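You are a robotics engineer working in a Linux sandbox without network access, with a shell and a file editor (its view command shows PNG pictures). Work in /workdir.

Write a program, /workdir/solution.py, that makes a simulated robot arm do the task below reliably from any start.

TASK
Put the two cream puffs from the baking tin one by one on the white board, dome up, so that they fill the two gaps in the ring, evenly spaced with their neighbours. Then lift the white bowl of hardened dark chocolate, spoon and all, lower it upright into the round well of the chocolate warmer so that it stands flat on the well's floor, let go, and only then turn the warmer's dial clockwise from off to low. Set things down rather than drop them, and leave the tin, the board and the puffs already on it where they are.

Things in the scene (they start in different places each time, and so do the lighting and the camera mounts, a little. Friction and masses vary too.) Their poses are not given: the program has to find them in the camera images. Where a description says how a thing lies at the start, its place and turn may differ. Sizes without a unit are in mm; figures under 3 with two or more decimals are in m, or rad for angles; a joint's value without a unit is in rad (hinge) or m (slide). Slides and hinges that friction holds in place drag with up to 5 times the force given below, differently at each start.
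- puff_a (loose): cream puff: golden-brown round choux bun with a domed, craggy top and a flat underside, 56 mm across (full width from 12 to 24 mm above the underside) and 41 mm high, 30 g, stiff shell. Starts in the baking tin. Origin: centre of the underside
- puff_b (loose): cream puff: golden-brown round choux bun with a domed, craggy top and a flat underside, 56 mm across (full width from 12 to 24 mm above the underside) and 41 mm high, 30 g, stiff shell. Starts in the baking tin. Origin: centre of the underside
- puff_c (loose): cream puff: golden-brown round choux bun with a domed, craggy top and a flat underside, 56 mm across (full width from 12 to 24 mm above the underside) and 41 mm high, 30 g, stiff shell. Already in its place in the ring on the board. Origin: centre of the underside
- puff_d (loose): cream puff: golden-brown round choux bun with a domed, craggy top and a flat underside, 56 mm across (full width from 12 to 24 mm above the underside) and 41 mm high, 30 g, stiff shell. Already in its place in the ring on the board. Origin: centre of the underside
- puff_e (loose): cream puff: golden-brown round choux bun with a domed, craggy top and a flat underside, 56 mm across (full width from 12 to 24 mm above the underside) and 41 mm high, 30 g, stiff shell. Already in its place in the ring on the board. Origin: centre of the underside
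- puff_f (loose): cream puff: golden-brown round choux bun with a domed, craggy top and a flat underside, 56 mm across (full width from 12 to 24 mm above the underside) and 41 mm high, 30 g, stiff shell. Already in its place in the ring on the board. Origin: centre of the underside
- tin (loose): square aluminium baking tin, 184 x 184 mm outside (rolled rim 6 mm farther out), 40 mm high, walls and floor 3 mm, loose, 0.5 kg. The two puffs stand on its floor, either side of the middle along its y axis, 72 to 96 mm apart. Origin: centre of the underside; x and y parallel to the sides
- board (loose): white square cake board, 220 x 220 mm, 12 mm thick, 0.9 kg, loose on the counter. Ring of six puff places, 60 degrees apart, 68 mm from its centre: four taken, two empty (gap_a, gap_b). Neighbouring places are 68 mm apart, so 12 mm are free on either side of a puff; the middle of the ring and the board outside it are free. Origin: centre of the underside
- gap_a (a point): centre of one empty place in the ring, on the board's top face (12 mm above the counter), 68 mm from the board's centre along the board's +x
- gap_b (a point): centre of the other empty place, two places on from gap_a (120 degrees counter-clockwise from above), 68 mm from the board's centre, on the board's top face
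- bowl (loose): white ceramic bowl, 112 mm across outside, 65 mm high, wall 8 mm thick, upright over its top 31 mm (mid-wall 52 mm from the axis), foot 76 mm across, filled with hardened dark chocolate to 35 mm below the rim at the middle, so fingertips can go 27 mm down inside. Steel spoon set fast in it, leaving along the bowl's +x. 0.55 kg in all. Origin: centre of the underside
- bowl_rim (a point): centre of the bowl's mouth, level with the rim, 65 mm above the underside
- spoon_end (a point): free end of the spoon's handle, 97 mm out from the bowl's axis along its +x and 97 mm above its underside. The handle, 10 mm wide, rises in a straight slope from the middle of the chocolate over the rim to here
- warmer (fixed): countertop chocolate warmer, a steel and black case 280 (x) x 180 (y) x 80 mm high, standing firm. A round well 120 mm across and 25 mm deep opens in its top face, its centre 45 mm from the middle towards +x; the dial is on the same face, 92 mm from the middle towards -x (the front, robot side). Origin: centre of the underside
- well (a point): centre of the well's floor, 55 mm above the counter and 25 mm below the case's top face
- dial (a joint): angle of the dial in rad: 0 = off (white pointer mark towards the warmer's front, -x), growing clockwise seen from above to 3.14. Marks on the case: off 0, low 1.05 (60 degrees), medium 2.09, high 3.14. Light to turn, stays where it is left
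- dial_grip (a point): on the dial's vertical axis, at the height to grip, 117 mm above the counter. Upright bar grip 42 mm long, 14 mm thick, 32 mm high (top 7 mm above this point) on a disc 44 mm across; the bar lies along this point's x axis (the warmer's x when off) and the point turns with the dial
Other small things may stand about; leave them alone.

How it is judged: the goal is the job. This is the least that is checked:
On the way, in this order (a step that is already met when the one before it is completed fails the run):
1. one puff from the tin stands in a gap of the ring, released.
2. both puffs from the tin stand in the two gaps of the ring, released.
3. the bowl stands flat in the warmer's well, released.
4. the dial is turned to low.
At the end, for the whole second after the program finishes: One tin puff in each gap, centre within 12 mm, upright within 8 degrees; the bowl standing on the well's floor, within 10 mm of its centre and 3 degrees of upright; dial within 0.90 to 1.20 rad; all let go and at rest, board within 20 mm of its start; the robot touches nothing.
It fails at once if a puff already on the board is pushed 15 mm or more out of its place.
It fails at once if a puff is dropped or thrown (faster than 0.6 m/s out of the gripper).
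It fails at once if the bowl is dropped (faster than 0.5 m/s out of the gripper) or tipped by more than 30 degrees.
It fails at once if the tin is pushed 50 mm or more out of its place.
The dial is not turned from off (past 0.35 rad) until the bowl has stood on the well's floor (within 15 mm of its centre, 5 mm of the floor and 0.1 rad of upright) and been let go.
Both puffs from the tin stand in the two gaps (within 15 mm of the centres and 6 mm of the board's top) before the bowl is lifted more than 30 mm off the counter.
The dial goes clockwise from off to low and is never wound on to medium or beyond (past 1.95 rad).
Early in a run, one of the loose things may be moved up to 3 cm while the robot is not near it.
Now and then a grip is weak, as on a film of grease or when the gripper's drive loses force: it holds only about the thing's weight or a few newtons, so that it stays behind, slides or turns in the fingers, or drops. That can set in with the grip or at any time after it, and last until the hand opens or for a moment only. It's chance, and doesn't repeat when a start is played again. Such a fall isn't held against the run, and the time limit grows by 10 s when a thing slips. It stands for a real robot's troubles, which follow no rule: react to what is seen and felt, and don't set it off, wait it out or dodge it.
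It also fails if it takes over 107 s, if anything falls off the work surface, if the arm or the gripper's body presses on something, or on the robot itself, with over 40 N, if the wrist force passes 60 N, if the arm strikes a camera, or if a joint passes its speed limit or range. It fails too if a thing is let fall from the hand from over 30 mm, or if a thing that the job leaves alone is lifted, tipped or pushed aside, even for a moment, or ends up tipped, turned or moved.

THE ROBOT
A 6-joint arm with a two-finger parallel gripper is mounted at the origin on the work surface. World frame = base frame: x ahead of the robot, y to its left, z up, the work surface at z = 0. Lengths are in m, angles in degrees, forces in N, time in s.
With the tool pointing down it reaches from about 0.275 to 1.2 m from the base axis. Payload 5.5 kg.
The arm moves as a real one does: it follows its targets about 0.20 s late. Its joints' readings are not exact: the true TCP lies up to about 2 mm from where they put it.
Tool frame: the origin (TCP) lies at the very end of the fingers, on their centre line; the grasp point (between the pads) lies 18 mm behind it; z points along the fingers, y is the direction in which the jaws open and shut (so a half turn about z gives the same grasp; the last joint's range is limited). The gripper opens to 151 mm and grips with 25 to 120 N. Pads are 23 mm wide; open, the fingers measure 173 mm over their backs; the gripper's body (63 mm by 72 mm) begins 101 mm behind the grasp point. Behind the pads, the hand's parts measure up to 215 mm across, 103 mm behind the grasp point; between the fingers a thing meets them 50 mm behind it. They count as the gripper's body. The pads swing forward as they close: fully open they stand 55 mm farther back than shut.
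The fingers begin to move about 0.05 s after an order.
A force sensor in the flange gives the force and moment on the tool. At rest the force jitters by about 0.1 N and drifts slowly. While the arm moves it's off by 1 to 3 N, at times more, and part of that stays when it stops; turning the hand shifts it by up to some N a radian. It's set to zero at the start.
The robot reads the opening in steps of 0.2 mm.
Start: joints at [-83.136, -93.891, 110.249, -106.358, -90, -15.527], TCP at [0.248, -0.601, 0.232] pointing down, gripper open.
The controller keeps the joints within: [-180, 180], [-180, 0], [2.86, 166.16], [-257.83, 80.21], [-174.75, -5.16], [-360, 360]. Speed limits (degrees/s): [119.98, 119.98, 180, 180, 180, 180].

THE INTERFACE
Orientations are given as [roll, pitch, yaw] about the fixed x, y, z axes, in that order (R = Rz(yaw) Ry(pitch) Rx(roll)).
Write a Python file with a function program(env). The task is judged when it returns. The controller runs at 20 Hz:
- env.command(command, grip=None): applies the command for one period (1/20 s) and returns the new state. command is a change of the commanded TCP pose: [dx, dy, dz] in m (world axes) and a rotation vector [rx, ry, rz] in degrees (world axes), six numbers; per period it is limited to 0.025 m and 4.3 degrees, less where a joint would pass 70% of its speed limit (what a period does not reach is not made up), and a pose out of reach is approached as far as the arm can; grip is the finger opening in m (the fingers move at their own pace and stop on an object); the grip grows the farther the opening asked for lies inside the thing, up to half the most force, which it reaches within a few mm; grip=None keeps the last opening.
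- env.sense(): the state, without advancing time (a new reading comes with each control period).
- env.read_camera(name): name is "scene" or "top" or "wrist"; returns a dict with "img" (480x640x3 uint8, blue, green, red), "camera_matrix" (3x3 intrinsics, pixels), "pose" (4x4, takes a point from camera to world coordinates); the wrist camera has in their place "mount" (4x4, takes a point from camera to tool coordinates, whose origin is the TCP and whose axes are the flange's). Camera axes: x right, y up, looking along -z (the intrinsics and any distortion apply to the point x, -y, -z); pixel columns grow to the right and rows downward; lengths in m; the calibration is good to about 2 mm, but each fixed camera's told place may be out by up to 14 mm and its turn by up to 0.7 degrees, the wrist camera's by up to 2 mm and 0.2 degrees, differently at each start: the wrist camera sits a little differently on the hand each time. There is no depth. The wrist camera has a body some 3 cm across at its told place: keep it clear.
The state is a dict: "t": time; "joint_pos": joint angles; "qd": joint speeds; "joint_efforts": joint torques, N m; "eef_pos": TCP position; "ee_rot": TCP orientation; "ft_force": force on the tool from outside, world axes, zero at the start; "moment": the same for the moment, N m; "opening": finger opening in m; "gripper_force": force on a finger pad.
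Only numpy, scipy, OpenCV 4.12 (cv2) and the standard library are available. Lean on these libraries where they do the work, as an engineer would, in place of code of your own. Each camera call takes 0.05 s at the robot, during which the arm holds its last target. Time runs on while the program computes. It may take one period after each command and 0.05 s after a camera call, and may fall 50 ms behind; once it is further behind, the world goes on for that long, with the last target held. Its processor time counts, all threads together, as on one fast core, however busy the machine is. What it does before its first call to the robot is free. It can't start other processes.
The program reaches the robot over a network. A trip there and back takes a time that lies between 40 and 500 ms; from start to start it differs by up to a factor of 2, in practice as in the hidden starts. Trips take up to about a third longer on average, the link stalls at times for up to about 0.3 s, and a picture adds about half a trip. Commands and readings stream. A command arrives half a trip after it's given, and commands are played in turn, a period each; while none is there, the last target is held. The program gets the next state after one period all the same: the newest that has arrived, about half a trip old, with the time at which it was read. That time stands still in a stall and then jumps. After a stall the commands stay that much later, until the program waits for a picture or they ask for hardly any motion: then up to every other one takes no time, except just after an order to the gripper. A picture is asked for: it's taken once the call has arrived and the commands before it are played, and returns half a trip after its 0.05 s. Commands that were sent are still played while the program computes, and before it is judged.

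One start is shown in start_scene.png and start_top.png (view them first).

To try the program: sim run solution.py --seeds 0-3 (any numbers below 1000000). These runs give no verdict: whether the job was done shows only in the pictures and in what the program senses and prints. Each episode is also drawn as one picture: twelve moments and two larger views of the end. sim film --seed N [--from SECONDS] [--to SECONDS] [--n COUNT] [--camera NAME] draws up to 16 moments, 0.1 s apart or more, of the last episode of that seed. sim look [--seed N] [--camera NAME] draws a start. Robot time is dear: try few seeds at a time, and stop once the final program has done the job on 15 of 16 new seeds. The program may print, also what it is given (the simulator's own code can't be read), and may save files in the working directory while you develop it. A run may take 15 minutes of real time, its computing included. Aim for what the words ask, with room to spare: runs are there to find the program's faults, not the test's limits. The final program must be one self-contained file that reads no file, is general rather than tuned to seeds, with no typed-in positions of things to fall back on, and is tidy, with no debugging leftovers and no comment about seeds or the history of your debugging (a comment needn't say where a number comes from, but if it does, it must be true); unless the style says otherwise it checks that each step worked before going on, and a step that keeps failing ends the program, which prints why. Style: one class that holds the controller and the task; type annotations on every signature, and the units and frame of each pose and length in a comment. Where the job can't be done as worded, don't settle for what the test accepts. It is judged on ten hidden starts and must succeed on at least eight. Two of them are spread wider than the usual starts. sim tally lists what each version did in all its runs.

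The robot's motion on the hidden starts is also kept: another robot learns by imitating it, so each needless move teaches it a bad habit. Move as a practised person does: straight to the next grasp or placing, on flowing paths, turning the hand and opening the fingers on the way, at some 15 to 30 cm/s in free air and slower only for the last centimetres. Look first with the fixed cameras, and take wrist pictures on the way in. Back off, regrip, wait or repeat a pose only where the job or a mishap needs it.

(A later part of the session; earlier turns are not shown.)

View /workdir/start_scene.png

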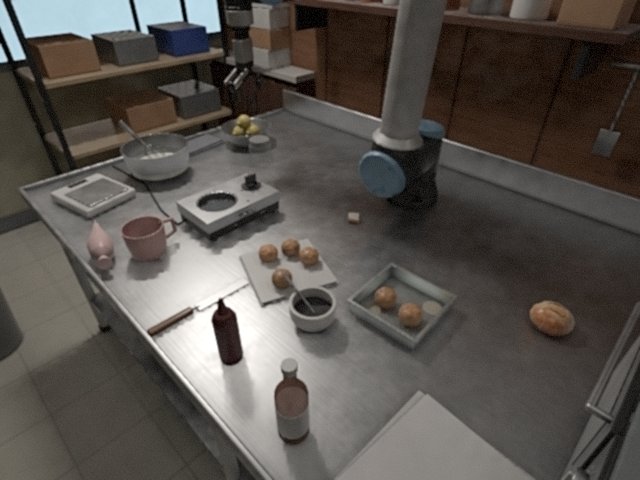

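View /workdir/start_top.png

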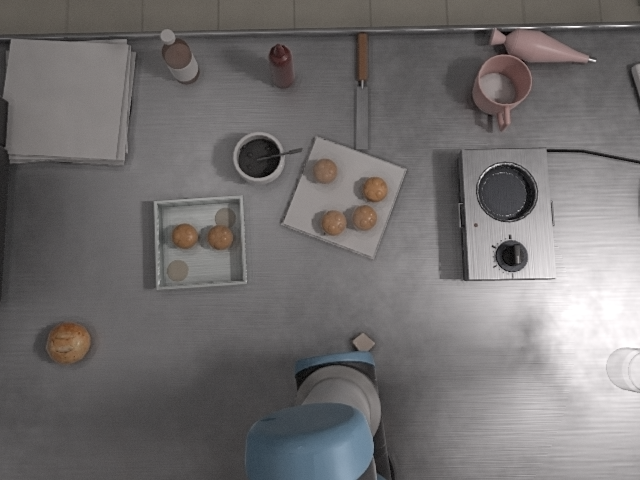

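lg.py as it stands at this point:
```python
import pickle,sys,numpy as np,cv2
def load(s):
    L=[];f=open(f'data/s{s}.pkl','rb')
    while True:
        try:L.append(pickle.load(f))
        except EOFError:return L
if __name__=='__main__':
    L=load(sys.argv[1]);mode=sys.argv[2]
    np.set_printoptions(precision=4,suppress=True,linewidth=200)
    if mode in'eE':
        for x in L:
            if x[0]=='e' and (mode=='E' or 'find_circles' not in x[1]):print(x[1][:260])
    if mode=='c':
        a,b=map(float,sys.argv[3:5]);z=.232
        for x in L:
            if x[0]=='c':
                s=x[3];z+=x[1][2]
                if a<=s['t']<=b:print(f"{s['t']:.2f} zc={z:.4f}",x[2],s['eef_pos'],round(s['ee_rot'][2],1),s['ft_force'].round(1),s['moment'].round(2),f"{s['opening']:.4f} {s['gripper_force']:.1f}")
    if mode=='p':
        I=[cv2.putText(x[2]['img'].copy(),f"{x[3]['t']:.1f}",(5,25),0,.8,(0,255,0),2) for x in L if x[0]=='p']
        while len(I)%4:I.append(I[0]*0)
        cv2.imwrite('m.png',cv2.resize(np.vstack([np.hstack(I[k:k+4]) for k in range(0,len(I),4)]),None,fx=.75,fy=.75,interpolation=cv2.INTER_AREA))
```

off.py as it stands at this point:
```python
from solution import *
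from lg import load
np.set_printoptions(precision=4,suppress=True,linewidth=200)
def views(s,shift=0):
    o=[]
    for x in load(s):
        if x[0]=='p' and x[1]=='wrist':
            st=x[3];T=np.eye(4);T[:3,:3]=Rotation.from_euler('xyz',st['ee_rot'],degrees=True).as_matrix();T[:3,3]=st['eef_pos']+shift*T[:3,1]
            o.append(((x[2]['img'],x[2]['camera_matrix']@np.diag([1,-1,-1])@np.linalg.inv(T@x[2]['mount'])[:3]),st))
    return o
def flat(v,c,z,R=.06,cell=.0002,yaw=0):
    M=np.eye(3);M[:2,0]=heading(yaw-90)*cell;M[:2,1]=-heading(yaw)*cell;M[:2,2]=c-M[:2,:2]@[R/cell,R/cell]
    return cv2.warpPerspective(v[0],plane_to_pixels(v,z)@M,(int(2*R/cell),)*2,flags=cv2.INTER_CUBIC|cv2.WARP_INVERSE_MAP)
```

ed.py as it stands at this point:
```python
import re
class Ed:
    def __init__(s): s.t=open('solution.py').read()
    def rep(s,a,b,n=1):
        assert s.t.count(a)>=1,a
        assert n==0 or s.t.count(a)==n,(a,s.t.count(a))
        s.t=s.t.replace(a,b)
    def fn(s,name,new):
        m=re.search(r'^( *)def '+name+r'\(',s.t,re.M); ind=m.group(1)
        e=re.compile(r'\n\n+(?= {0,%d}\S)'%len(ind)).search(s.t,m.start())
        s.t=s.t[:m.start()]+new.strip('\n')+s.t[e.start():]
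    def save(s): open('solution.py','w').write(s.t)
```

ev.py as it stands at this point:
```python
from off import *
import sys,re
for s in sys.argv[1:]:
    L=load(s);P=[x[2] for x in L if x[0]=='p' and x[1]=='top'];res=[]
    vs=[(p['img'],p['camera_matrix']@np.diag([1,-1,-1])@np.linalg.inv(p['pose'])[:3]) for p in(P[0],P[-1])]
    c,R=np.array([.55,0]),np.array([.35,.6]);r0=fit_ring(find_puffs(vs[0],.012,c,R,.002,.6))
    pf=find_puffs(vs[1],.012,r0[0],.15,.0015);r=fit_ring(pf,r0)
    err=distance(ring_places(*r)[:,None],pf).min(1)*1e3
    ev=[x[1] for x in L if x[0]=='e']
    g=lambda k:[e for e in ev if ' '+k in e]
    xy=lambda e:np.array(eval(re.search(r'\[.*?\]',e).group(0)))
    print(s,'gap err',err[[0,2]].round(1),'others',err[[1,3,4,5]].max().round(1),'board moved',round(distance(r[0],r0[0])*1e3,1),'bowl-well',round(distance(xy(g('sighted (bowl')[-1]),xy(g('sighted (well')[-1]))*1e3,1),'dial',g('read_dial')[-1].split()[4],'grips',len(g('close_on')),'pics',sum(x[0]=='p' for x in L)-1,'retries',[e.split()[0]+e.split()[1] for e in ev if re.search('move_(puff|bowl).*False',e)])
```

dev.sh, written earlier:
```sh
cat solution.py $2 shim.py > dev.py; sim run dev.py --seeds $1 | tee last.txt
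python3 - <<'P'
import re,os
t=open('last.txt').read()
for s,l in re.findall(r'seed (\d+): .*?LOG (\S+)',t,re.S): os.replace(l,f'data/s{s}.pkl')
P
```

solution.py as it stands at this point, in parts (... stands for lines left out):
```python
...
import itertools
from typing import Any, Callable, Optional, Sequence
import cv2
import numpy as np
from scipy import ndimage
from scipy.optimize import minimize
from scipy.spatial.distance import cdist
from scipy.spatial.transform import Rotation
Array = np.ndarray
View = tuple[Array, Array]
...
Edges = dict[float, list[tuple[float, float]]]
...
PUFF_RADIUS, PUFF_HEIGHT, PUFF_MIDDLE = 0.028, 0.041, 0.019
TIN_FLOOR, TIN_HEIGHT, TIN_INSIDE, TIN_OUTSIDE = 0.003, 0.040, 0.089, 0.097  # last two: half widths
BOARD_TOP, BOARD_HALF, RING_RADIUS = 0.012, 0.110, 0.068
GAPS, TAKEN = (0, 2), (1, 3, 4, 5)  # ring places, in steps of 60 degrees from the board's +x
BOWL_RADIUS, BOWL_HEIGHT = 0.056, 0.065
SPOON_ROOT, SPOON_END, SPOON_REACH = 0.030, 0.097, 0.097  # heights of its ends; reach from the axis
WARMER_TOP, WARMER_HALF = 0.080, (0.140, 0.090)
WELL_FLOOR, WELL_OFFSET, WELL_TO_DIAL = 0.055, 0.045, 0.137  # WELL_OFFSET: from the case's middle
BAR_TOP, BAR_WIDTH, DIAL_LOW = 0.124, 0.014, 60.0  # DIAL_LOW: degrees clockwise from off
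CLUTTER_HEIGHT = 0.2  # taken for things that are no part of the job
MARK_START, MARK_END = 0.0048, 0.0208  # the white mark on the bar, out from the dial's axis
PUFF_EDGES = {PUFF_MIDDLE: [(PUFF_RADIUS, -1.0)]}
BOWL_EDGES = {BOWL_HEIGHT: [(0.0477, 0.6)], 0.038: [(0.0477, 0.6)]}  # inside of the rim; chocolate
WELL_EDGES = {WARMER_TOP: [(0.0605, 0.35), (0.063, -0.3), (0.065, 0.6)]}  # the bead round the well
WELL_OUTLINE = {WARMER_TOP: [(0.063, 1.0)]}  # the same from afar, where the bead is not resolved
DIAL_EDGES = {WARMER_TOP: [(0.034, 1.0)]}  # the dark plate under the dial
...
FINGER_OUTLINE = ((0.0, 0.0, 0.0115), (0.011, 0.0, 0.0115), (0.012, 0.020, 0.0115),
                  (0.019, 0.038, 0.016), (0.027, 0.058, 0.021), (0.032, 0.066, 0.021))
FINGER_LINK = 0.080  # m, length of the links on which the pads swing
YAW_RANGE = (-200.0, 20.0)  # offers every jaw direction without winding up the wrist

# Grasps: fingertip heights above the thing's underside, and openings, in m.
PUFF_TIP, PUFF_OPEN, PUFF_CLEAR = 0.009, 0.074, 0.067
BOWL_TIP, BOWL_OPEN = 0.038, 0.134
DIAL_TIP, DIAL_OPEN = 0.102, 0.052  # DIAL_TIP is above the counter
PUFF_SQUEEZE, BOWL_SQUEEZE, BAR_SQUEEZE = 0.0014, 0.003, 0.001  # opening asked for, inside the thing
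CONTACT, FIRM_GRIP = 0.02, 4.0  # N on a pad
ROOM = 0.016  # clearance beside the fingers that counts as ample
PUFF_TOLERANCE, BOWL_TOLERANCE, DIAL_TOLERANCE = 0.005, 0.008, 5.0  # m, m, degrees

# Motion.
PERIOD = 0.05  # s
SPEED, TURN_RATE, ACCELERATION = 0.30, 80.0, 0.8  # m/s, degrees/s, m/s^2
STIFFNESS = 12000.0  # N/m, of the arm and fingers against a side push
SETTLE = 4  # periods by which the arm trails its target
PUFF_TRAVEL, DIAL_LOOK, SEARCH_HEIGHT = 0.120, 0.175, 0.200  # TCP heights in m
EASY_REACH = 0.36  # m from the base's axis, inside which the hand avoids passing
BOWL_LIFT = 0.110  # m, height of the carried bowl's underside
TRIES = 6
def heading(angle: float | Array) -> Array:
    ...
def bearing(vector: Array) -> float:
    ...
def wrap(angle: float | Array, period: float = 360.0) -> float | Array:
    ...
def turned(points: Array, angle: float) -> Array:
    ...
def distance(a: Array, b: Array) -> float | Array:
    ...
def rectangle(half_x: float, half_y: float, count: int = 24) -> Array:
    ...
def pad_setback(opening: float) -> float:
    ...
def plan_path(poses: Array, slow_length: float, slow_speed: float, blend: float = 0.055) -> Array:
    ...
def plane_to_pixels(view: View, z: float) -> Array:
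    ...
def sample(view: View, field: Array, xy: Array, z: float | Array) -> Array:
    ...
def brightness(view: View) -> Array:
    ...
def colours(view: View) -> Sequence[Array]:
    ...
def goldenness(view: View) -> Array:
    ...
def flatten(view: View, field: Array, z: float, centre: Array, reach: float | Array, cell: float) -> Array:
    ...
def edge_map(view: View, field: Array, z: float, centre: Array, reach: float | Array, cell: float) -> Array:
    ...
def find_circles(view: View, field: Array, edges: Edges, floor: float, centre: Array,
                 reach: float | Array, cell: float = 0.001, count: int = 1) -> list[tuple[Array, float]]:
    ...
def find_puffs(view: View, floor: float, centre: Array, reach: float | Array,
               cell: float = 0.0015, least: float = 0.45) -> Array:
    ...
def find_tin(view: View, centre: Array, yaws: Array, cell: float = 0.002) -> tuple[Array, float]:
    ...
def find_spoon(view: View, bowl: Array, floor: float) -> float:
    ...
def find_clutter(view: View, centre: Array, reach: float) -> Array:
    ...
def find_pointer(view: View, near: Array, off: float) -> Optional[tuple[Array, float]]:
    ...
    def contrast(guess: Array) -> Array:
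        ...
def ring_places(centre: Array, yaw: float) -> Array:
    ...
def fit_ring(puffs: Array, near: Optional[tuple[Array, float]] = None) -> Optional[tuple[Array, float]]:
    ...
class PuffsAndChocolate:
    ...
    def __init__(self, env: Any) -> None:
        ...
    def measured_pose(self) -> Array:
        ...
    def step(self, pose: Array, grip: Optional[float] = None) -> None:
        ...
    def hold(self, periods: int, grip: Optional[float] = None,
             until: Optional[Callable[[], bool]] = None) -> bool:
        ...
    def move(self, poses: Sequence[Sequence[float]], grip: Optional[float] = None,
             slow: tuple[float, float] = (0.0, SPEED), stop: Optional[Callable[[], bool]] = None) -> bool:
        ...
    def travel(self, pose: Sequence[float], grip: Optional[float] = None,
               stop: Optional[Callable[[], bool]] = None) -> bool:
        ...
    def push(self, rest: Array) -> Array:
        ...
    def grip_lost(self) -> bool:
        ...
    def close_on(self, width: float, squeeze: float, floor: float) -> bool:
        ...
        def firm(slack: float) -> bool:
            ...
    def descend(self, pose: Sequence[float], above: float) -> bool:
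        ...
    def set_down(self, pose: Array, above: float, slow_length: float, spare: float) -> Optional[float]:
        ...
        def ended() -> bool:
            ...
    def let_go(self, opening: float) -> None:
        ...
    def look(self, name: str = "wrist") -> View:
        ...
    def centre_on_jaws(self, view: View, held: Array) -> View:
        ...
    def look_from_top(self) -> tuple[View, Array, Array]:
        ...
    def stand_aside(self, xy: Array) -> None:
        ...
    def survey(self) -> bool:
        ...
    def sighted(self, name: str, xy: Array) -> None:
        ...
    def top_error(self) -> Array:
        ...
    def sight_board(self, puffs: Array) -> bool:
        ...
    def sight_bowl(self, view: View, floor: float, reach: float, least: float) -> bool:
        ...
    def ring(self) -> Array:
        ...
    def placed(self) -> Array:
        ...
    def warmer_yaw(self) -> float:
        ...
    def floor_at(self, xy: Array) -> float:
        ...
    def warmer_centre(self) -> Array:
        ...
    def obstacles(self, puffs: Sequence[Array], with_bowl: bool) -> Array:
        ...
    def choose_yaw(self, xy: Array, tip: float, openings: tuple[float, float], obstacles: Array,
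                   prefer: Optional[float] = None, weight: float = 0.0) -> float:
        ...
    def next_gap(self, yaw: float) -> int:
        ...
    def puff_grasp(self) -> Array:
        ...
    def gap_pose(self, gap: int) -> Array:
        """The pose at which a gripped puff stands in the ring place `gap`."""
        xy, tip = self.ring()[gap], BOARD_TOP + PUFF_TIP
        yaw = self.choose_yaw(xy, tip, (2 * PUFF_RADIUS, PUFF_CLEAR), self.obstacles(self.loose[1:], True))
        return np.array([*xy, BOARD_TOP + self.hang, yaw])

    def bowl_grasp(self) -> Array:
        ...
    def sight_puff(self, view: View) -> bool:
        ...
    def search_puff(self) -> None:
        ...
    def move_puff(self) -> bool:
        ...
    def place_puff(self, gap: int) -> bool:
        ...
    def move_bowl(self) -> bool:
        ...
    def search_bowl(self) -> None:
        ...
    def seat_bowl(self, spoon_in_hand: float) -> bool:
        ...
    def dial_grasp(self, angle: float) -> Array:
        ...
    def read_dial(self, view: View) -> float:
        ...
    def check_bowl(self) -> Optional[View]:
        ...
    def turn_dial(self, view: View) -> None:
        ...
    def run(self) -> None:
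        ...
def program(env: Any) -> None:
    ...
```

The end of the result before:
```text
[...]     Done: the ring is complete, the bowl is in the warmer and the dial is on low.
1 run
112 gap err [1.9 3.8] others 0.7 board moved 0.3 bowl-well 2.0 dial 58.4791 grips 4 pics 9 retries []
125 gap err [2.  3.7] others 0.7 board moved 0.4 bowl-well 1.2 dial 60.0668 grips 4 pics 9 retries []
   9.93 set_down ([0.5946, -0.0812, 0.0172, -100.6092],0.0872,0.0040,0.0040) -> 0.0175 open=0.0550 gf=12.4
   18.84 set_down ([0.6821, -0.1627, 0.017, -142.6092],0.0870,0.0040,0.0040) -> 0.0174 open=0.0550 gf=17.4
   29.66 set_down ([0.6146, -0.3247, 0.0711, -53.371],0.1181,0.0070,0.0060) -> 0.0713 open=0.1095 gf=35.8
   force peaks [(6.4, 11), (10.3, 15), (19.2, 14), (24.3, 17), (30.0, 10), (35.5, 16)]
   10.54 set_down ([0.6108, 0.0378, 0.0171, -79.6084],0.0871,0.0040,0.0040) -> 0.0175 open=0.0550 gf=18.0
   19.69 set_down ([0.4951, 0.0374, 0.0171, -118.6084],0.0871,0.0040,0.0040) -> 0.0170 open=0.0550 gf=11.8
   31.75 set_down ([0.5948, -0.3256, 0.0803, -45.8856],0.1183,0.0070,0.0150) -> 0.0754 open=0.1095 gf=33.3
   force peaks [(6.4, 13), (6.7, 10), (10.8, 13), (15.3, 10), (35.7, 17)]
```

```bash
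cd /workdir; python3 lg.py 125 c 24.5 32.3 | awk 'NR%4==0' | cut -c1-125; cat > t9.py <<'E'
from off import *
import re,sys
for s in [14,15,16,100,102,103,104,105,106,107,112,125]:
    L=load(s);p=[x[2] for x in L if x[0]=='p' and x[1]=='top'][-1]
    v=(p['img'],p['camera_matrix']@np.diag([1,-1,-1])@np.linalg.inv(p['pose'])[:3])
    p=[x[2] for x in L if x[0]=='p' and x[1]=='top'][0];r0=fit_ring(find_puffs((p['img'],v[1]),.012,np.array([.55,0]),np.array([.35,.6]),.002,.6))
    pf=find_puffs(v,.012,r0[0],.15,.0015);r=fit_ring(pf,r0);R=ring_places(*r);V=views(s);o=[]
    for i in(1,3):
        w,st=V[i];tcp=st['eef_pos'];yaw=st['ee_rot'][2];h=find_puffs(w,tcp[2]-.0045,tcp[:2],.02)
        g=min((0,2),key=lambda k:distance(R[k],tcp[:2]));e=pf[distance(pf,R[g]).argmin()]-R[g]
        o.append((turned(e,-yaw)*1e3).round(1).tolist()+['held']+(turned(h[0]-tcp[:2],-yaw)*1e3).round(1).tolist())
    print(s,o)
E
python3 t9.py;python3 lg.py 125 p
```

View /workdir/m.png

```text
24.70 zc=0.1263 None [0.6557 0.1841 0.066 ] -100.5 [ 1.7 -1.4 -4.2] [ 0.2  -0.07 -0.  ] 0.1095 33.1
24.89 zc=0.1263 None [0.6535 0.1704 0.1061] -98.9 [ 0.9  1.  -3.5] [ 0.4  -0.11 -0.01] 0.1095 33.1
25.09 zc=0.1263 None [0.6452 0.1306 0.123 ] -94.3 [-0.5 -0.3 -3.1] [ 0.14 -0.05  0.  ] 0.1095 33.2
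25.31 zc=0.1263 None [0.6335 0.0749 0.1257] -87.9 [ 0.9 -2.1 -5.2] [ 0.02 -0.03 -0.01] 0.1095 33.2
25.51 zc=0.1263 None [0.6223 0.0217 0.1259] -81.7 [ 1.5 -0.4 -6.7] [ 0.02 -0.01 -0.  ] 0.1095 33.2
25.70 zc=0.1263 None [ 0.6117 -0.0294  0.1259] -75.8 [ 0.4 -1.8 -4.5] [ 0.02 -0.03  0.  ] 0.1095 33.2
25.91 zc=0.1263 None [ 0.6001 -0.085   0.1259] -69.3 [ 1.1  0.2 -4.3] [ 0.02 -0.02  0.01] 0.1095 33.2
26.12 zc=0.1263 None [ 0.5885 -0.1406  0.1259] -62.8 [-1.7  0.6 -4.1] [ 0.03 -0.02  0.01] 0.1095 33.2
26.31 zc=0.1263 None [ 0.5778 -0.1917  0.1259] -56.9 [-0.9  0.1 -4.8] [ 0.02 -0.   -0.01] 0.1095 33.2
26.49 zc=0.1263 None [ 0.5679 -0.2387  0.1259] -51.5 [-1.2  0.1 -5.4] [-0.21  0.05  0.01] 0.1095 33.2
26.70 zc=0.1263 None [ 0.5601 -0.2742  0.1259] -47.4 [-2.1 -1.  -4.6] [-0.31  0.07  0.  ] 0.1095 33.2
27.41 zc=0.1240 None [ 0.5572 -0.2864  0.1259] -45.9 [-1.   1.1 -4.3] [ 0.01 -0.02  0.  ] 0.1095 33.2
27.63 zc=0.1118 None [ 0.5576 -0.2868  0.1258] -45.9 [-1.5  1.6 -4.2] [0.12 0.11 0.01] 0.1095 33.2
27.82 zc=0.0882 None [ 0.5646 -0.2941  0.1243] -45.9 [-2.1  2.9 -3.9] [0.27 0.24 0.01] 0.1095 33.2
28.00 zc=0.0826 None [ 0.5822 -0.3125  0.1178] -45.9 [-0.5 -0.4 -2.1] [-0.15 -0.15  0.  ] 0.1095 33.2
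28.19 zc=0.0798 None [ 0.5923 -0.3231  0.0983] -45.9 [-0.8  0.2 -5.9] [-0.09 -0.09  0.01] 0.1095 33.2
28.43 zc=0.0798 None [ 0.5942 -0.3251  0.0847] -45.9 [-0.9  1.1 -5.1] [-0.   -0.02  0.  ] 0.1095 33.2
28.60 zc=0.0798 None [ 0.5944 -0.3252  0.0806] -45.9 [-1.3  1.  -4.4] [0.01 0.01 0.01] 0.1095 33.2
28.82 zc=0.0797 None [ 0.5945 -0.3253  0.0795] -45.9 [-1.1  0.7 -4.1] [ 0.   -0.    0.01] 0.1095 33.2
29.02 zc=0.0795 None [ 0.5945 -0.3253  0.0794] -45.9 [-1.1  0.9 -4.1] [0.01 0.   0.01] 0.1095 33.2
29.20 zc=0.0793 None [ 0.5945 -0.3253  0.0793] -45.9 [-1.1  0.5 -4.1] [0.01 0.01 0.  ] 0.1095 33.2
29.40 zc=0.0791 None [ 0.5945 -0.3253  0.0792] -45.9 [-1.1  0.9 -4.4] [ 0.02 -0.   -0.  ] 0.1095 33.2
29.62 zc=0.0788 None [ 0.5945 -0.3253  0.0789] -45.9 [-1.3  0.9 -4.1] [ 0.02  0.   -0.  ] 0.1095 33.2
29.82 zc=0.0784 None [ 0.5945 -0.3253  0.0788] -45.9 [-1.3  1.  -4.3] [0.02 0.01 0.  ] 0.1095 33.2
30.03 zc=0.0780 None [ 0.5945 -0.3253  0.0785] -45.9 [-1.4  0.9 -4.5] [ 0. -0.  0.] 0.1095 33.2
30.20 zc=0.0776 None [ 0.5945 -0.3253  0.0781] -45.9 [-1.2  0.9 -4.4] [ 0.01  0.02 -0.01] 0.1095 33.2
30.43 zc=0.0772 None [ 0.5945 -0.3253  0.0777] -45.9 [-1.2  0.9 -4.8] [0.01 0.01 0.  ] 0.1095 33.2
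30.62 zc=0.0768 None [ 0.5945 -0.3253  0.0773] -45.9 [-1.1  0.7 -4.6] [0.   0.01 0.02] 0.1095 33.2
30.82 zc=0.0764 None [ 0.5945 -0.3253  0.0769] -45.9 [-1.2  0.7 -4.6] [ 0.01 -0.01  0.01] 0.1095 33.2
31.02 zc=0.0760 None [ 0.5945 -0.3253  0.0765] -45.9 [-1.   1.1 -4.7] [ 0.02 -0.    0.01] 0.1095 33.2
31.23 zc=0.0756 None [ 0.5945 -0.3253  0.0761] -45.9 [-0.9  0.5 -4.6] [ 0.02 -0.    0.01] 0.1095 33.2
31.43 zc=0.0752 None [ 0.5945 -0.3253  0.0757] -45.9 [-0.8  0.7 -4.4] [ 0.02 -0.01  0.  ] 0.1095 33.2
31.63 zc=0.0748 None [ 0.5946 -0.3254  0.0754] -45.9 [-1.3  1.4 -2.2] [ 0.08  0.08 -0.  ] 0.1095 33.2
31.82 zc=0.0745 0.134 [ 0.5948 -0.3256  0.0753] -45.9 [-1.9  1.9  1.3] [ 0.17  0.2  -0.  ] 0.1095 33.4
32.02 zc=0.0784 None [ 0.595  -0.3258  0.0752] -45.9 [-2.2  2.4  5. ] [ 0.29  0.32 -0.01] 0.1095 33.6
32.23 zc=0.1090 None [ 0.5948 -0.3256  0.0746] -45.9 [-1.4  1.1  0.7] [0.03 0.02 0.01] 0.1277 0.0
14 [[2.3, -0.3, 'held', -0.7, -2.4], [4.4, 1.1, 'held', 0.0, -2.2]]
15 [[5.3, 4.8, 'held', 0.7, 0.5], [4.1, -2.2, 'held', 1.1, -0.4]]
16 [[1.2, 2.0, 'held', -0.3, -2.4], [1.4, 1.4, 'held', -1.0, -0.8]]
100 [[3.8, -1.4, 'held', -0.4, -2.2], [3.3, 2.7, 'held', -0.6, -1.2]]
102 [[2.0, 0.4, 'held', -0.4, -2.5], [3.0, -0.9, 'held', 2.2, -2.2]]
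103 [[3.8, 0.1, 'held', 0.4, -1.2], [2.0, -0.9, 'held', 0.2, -3.8]]
104 [[2.6, 2.1, 'held', -0.3, -1.7], [0.5, 2.3, 'held', -0.9, -1.0]]
105 [[2.8, 1.6, 'held', -1.0, -3.3], [2.3, -1.4, 'held', 1.8, -3.9]]
106 [[3.4, 0.2, 'held', 0.0, -3.6], [3.9, 1.7, 'held', -1.8, -1.0]]
107 [[4.0, 1.2, 'held', 1.4, -2.1], [0.9, -2.0, 'held', -0.4, -2.9]]
112 [[0.4, 1.8, 'held', -0.5, -2.5], [2.4, 2.9, 'held', -0.0, -3.5]]
125 [[2.0, -0.0, 'held', -0.2, -2.8], [3.4, 1.7, 'held', 0.4, -2.4]]
```

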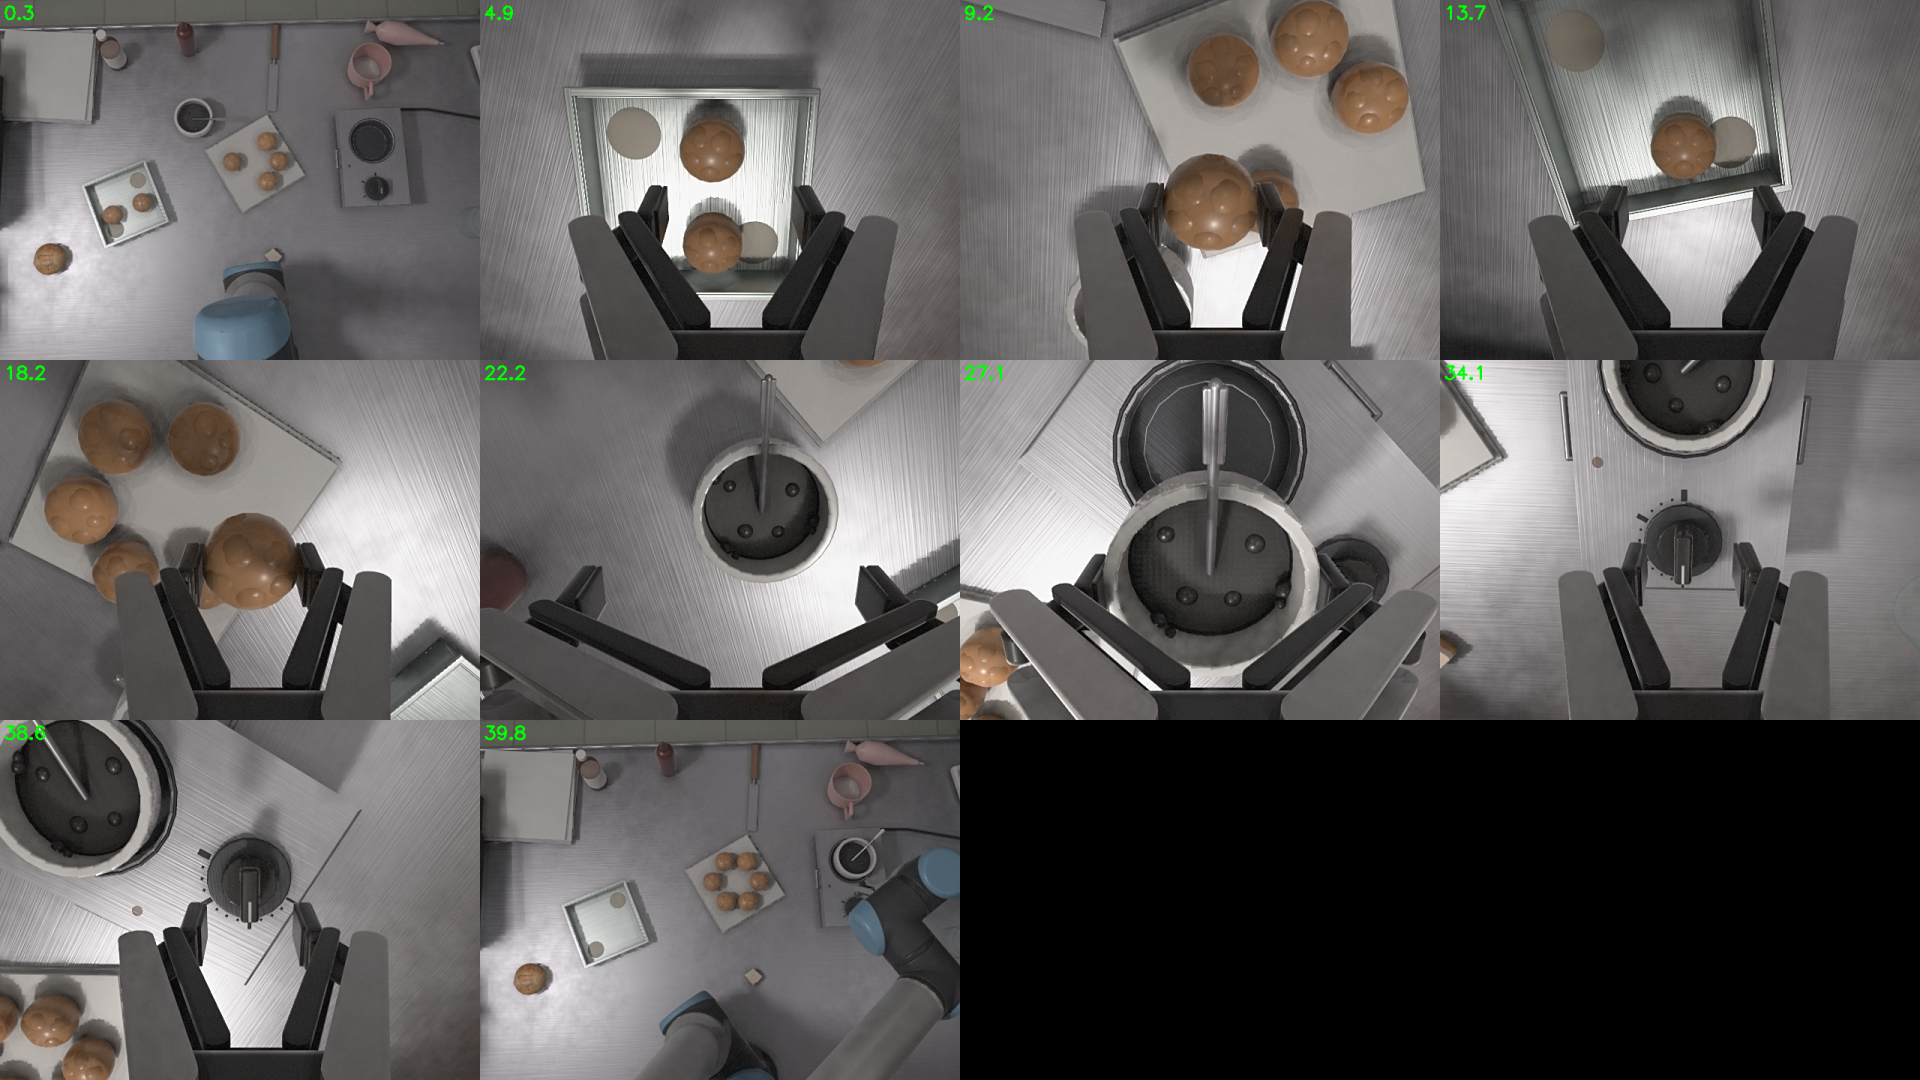

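```bash
cd /workdir; python3 - <<'E'
from ed import Ed
e=Ed()
e.rep("return np.array([*xy, BOARD_TOP + self.hang, yaw])","return np.array([*(xy - PUFF_LEAD * heading(yaw)), BOARD_TOP + self.hang, yaw])")
e.rep("CONTACT, FIRM_GRIP =","PUFF_LEAD = 0.0027  # measured: a puff ends up this far along the tool's x from where it is aimed\nCONTACT, FIRM_GRIP =")
e.rep("= 0.005, 0.008, 5.0","= 0.006, 0.008, 5.0")
e.save()
E
md5sum solution.py; bash dev.sh 3000-3005 | grep -v -e LOG -e printed -e drawn; python3 ev.py $(seq 3000 3005)
```

```text
e9b9d49859a20f0816439235c61e24ff  solution.py
seed 3000: ran (40.16 s, 0.46 s of it while the program computed)
  peaks (forces smoothed over 0.04 s; joint_speed as a share of its limit): {'wrist_N': 16.22, 'joint_speed': 0.44}
    Done: the ring is complete, the bowl is in the warmer and the dial is on low.
seed 3001: ran (40.72 s, 0.41 s of it while the program computed)
  peaks (forces smoothed over 0.04 s; joint_speed as a share of its limit): {'wrist_N': 25.5, 'joint_speed': 0.48}
    Done: the ring is complete, the bowl is in the warmer and the dial is on low.
seed 3002: ran (40.48 s, 0.35 s of it while the program computed)
  peaks (forces smoothed over 0.04 s; joint_speed as a share of its limit): {'wrist_N': 16.92, 'joint_speed': 0.42}
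    Done: the ring is complete, the bowl is in the warmer and the dial is on low.
seed 3003: ran (36.49 s, 0.41 s of it while the program computed)
  peaks (forces smoothed over 0.04 s; joint_speed as a share of its limit): {'wrist_N': 20.93, 'joint_speed': 0.43}
    Done: the ring is complete, the bowl is in the warmer and the dial is on low.
seed 3004: ran (36.6 s, 0.46 s of it while the program computed)
  peaks (forces smoothed over 0.04 s; joint_speed as a share of its limit): {'wrist_N': 16.19, 'joint_speed': 0.43}
    Done: the ring is complete, the bowl is in the warmer and the dial is on low.
seed 3005: ran (36.36 s, 0.55 s of it while the program computed)
  peaks (forces smoothed over 0.04 s; joint_speed as a share of its limit): {'wrist_N': 17.85, 'joint_speed': 0.43}
    Done: the ring is complete, the bowl is in the warmer and the dial is on low.
6 run
3000 gap err [1.  3.1] others 1.0 board moved 0.2 bowl-well 1.2 dial 59.1407 grips 4 pics 9 retries []
3001 gap err [3.5 1.6] others 1.3 board moved 0.1 bowl-well 1.3 dial 58.9559 grips 4 pics 9 retries []
3002 gap err [0.3 2.5] others 1.4 board moved 0.1 bowl-well 3.0 dial 57.7008 grips 4 pics 9 retries []
3003 gap err [3.1 4. ] others 0.9 board moved 0.6 bowl-well 1.2 dial 58.2385 grips 4 pics 9 retries []
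3004 gap err [3.9 3.3] others 1.6 board moved 0.3 bowl-well 0.7 dial 59.9858 grips 4 pics 9 retries []
3005 gap err [3.8 2.6] others 1.0 board moved 0.2 bowl-well 0.3 dial 58.3310 grips 4 pics 9 retries []
```

```bash
cd /workdir; sed -i 's/^for s in \[14.*/for s in [int(a) for a in sys.argv[1:]]:/; s/o.append((turned(e,-yaw)\*1e3).round(1).tolist()+/o.append([g,round(yaw)]+(e*1e3).round(1).tolist()+["tool"]+(turned(e,-yaw)*1e3).round(1).tolist()+["rad",round(e@heading(r[1]+60*g)*1e3,1).item()]+/' t9.py; python3 t9.py 100 102 103 104 105 106 107 112 125 $(seq 3000 3005)
```

```text
100 [[0, -53, 1.2, -3.9, 'tool', 3.8, -1.4, 'rad', -1.4, 'held', -0.4, -2.2], [2, -113, 1.3, -4.1, 'tool', 3.3, 2.7, 'rad', -2.8, 'held', -0.6, -1.2]]
102 [[2, -53, 1.6, -1.4, 'tool', 2.0, 0.4, 'rad', 0.4, 'held', -0.4, -2.5], [0, 7, 3.1, -0.5, 'tool', 3.0, -0.9, 'rad', 0.9, 'held', 2.2, -2.2]]
103 [[0, -50, 2.5, -2.8, 'tool', 3.8, 0.1, 'rad', 0.0, 'held', 0.4, -1.2], [2, -107, -1.4, -1.6, 'tool', 2.0, -0.9, 'rad', -0.8, 'held', 0.2, -3.8]]
104 [[2, -62, 3.1, -1.2, 'tool', 2.6, 2.1, 'rad', -2.1, 'held', -0.3, -1.7], [0, -179, -0.5, -2.3, 'tool', 0.5, 2.3, 'rad', -2.3, 'held', -0.9, -1.0]]
105 [[0, -92, 1.6, -2.8, 'tool', 2.8, 1.6, 'rad', -1.7, 'held', -1.0, -3.3], [2, -149, -2.7, 0.0, 'tool', 2.3, -1.4, 'rad', -1.3, 'held', 1.8, -3.9]]
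106 [[0, -71, 1.3, -3.2, 'tool', 3.4, 0.2, 'rad', 0.3, 'held', 0.0, -3.6], [2, -131, -1.3, -4.1, 'tool', 3.9, 1.7, 'rad', -1.8, 'held', -1.8, -1.0]]
107 [[2, -101, 0.5, -4.2, 'tool', 4.0, 1.2, 'rad', -1.3, 'held', 1.4, -2.1], [0, -41, -0.6, -2.2, 'tool', 0.9, -2.0, 'rad', -2.0, 'held', -0.4, -2.9]]
112 [[0, -101, 1.7, -0.7, 'tool', 0.4, 1.8, 'rad', -1.8, 'held', -0.5, -2.5], [2, -143, -0.1, -3.8, 'tool', 2.4, 2.9, 'rad', 3.6, 'held', -0.0, -3.5]]
125 [[0, -80, 0.3, -2.0, 'tool', 2.0, -0.0, 'rad', -0.7, 'held', -0.2, -2.8], [2, -119, -0.2, -3.7, 'tool', 3.4, 1.7, 'rad', -1.8, 'held', 0.4, -2.4]]
3000 [[2, -80, 1.7, -2.6, 'tool', 2.9, 1.2, 'rad', 1.2, 'held', 1.1, -3.5], [0, -20, -0.9, -0.4, 'tool', -0.7, -0.7, 'rad', 0.7, 'held', 1.2, -2.0]]
3001 [[2, -53, 0.7, 1.4, 'tool', -0.7, 1.4, 'rad', -1.4, 'held', -0.0, -2.8], [0, 7, 1.1, -3.3, 'tool', 0.6, -3.4, 'rad', -3.4, 'held', 1.8, -2.8]]
3002 [[2, -11, 0.3, -2.5, 'tool', 0.7, -2.4, 'rad', -2.4, 'held', -0.7, -2.3], [0, -131, -0.1, -0.3, 'tool', 0.2, 0.1, 'rad', 0.1, 'held', 1.3, -3.4]]
3003 [[2, -95, 4.0, -0.7, 'tool', 0.4, 4.0, 'rad', -4.0, 'held', -0.5, -1.4], [0, -35, 1.5, -2.7, 'tool', 2.8, -1.3, 'rad', -1.3, 'held', 0.7, -2.0]]
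3004 [[2, -107, 2.7, -2.0, 'tool', 1.1, 3.1, 'rad', -3.1, 'held', -0.6, -2.5], [0, -47, 0.7, -3.9, 'tool', 3.3, -2.2, 'rad', -2.2, 'held', 2.2, -2.6]]
3005 [[2, -83, 1.8, 1.8, 'tool', -1.6, 2.0, 'rad', -2.0, 'held', -1.2, -1.9], [0, -26, 1.5, -3.5, 'tool', 2.8, -2.5, 'rad', -2.6, 'held', 2.7, -2.4]]
```

```bash
cd /workdir; cat > t10.py <<'E'
from off import *
import solution
cx=np.array([1,1j])
def sim(pf,r):
    R=ring_places(*r)[list(TAKEN)];d=distance(R[:,None],pf);m=d.min(1)<.007;a=R[m]@cx;b=pf[d.argmin(1)[m]]@cx
    a-=a.mean();b-=b.mean();k=np.vdot(a,b)/np.vdot(a,a);return round(abs(k),3).item(),int(m.sum())
for s in [100,102,103,104,105,106,107,112,125,*range(3000,3006)]:
    L=load(s);p=[x[2] for x in L if x[0]=='p' and x[1]=='top'][0]
    v=(p['img'],p['camera_matrix']@np.diag([1,-1,-1])@np.linalg.inv(p['pose'])[:3]);pf=find_puffs(v,.012,np.array([.55,0]),np.array([.35,.6]),.002,.6);r0=fit_ring(pf)
    o=[sim(pf,r0)];V=views(s)
    for i in(1,3):
        w=V[i][0];C=[c for c in find_circles(w,goldenness(w),PUFF_EDGES,.012,r0[0],.14,.0015,8)]
        pf=find_puffs(w,.012,r0[0],.14);r=fit_ring(pf,r0);o.append(sim(pf,r))
        pf=find_puffs(w,.012,r0[0],.14,least=.8);r=fit_ring(pf,r0);o.append(r and sim(pf,r))
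    print(s,o)
E
python3 t10.py
```

```text
100 [(0.997, 4), (1.007, 3), (1.007, 3), (1.006, 3), (1.006, 3)]
102 [(1.004, 4), (1.003, 2), (1.003, 2), (0.995, 2), (0.995, 2)]
103 [(0.996, 4), (1.015, 2), (1.015, 2), (1.003, 2), (1.003, 2)]
104 [(0.991, 4), (1.009, 3), (1.009, 3), (1.015, 2), (1.015, 2)]
105 [(0.993, 4), (0.994, 3), (1.007, 2), (1.009, 2), (1.009, 2)]
106 [(0.995, 4), (1.003, 3), (1.003, 3), (1.008, 3), (1.008, 3)]
107 [(0.995, 4), (1.005, 3), (1.005, 3), (1.002, 3), (1.002, 3)]
112 [(1.003, 4), (1.009, 2), (1.009, 2), (1.0, 2), None]
125 [(1.004, 4), (1.006, 3), (1.007, 2), (1.01, 3), (1.01, 3)]
3000 [(0.997, 4), (0.98, 3), (1.001, 2), (0.999, 2), (0.999, 2)]
3001 [(0.989, 4), (1.015, 3), (1.015, 3), (1.006, 3), (1.006, 3)]
3002 [(0.989, 4), (0.988, 3), (1.008, 2), (1.005, 3), (1.005, 3)]
3003 [(0.996, 4), (1.008, 3), (1.008, 3), (1.009, 3), (1.009, 3)]
3004 [(0.989, 4), (1.013, 3), (1.013, 3), (1.003, 3), (1.003, 3)]
3005 [(0.992, 4), (1.01, 3), (1.01, 3), (1.012, 3), (1.012, 3)]
```

```bash
cd /workdir; python3 t9.py 100 102 103 104 105 106 107 112 125 $(seq 3000 3005) > e.txt; python3 - <<'E'
from off import *
A=[];b=[]
for l in open('e.txt'):
    s,r=l.split(' ',1)
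    for o in eval(r):
        yaw=o[1];e=np.array(o[2:4]);h=heading(yaw);
        if int(s)>=3000:e=e+2.7*h
        rad=heading(yaw+90)*np.sign(o[6]*o[8]+1e-9)
        for k in(0,1):A.append([h[k],k==0,k==1,rad[k],h[k]*o[10],heading(yaw+90)[k]]);b.append(e[k])
A=np.array(A,float);b=np.array(b)
for cols in([0],[1,2],[0,3],[0,1,2,3],[0,1,2,3,4,5]):
    x=np.linalg.lstsq(A[:,cols],b,rcond=None)[0];print(cols,x.round(2),np.std(b-A[:,cols]@x).round(2))
E
```

```text
[0] [3.03] 1.7
[1, 2] [ 1.35 -2.79] 1.64
[0, 3] [ 3.03 -1.23] 1.45
[0, 1, 2, 3] [ 2.03  1.02 -1.19 -1.03] 1.19
[0, 1, 2, 3, 4, 5] [ 1.79  0.82 -1.36 -1.01  0.61  0.11] 1.1
```

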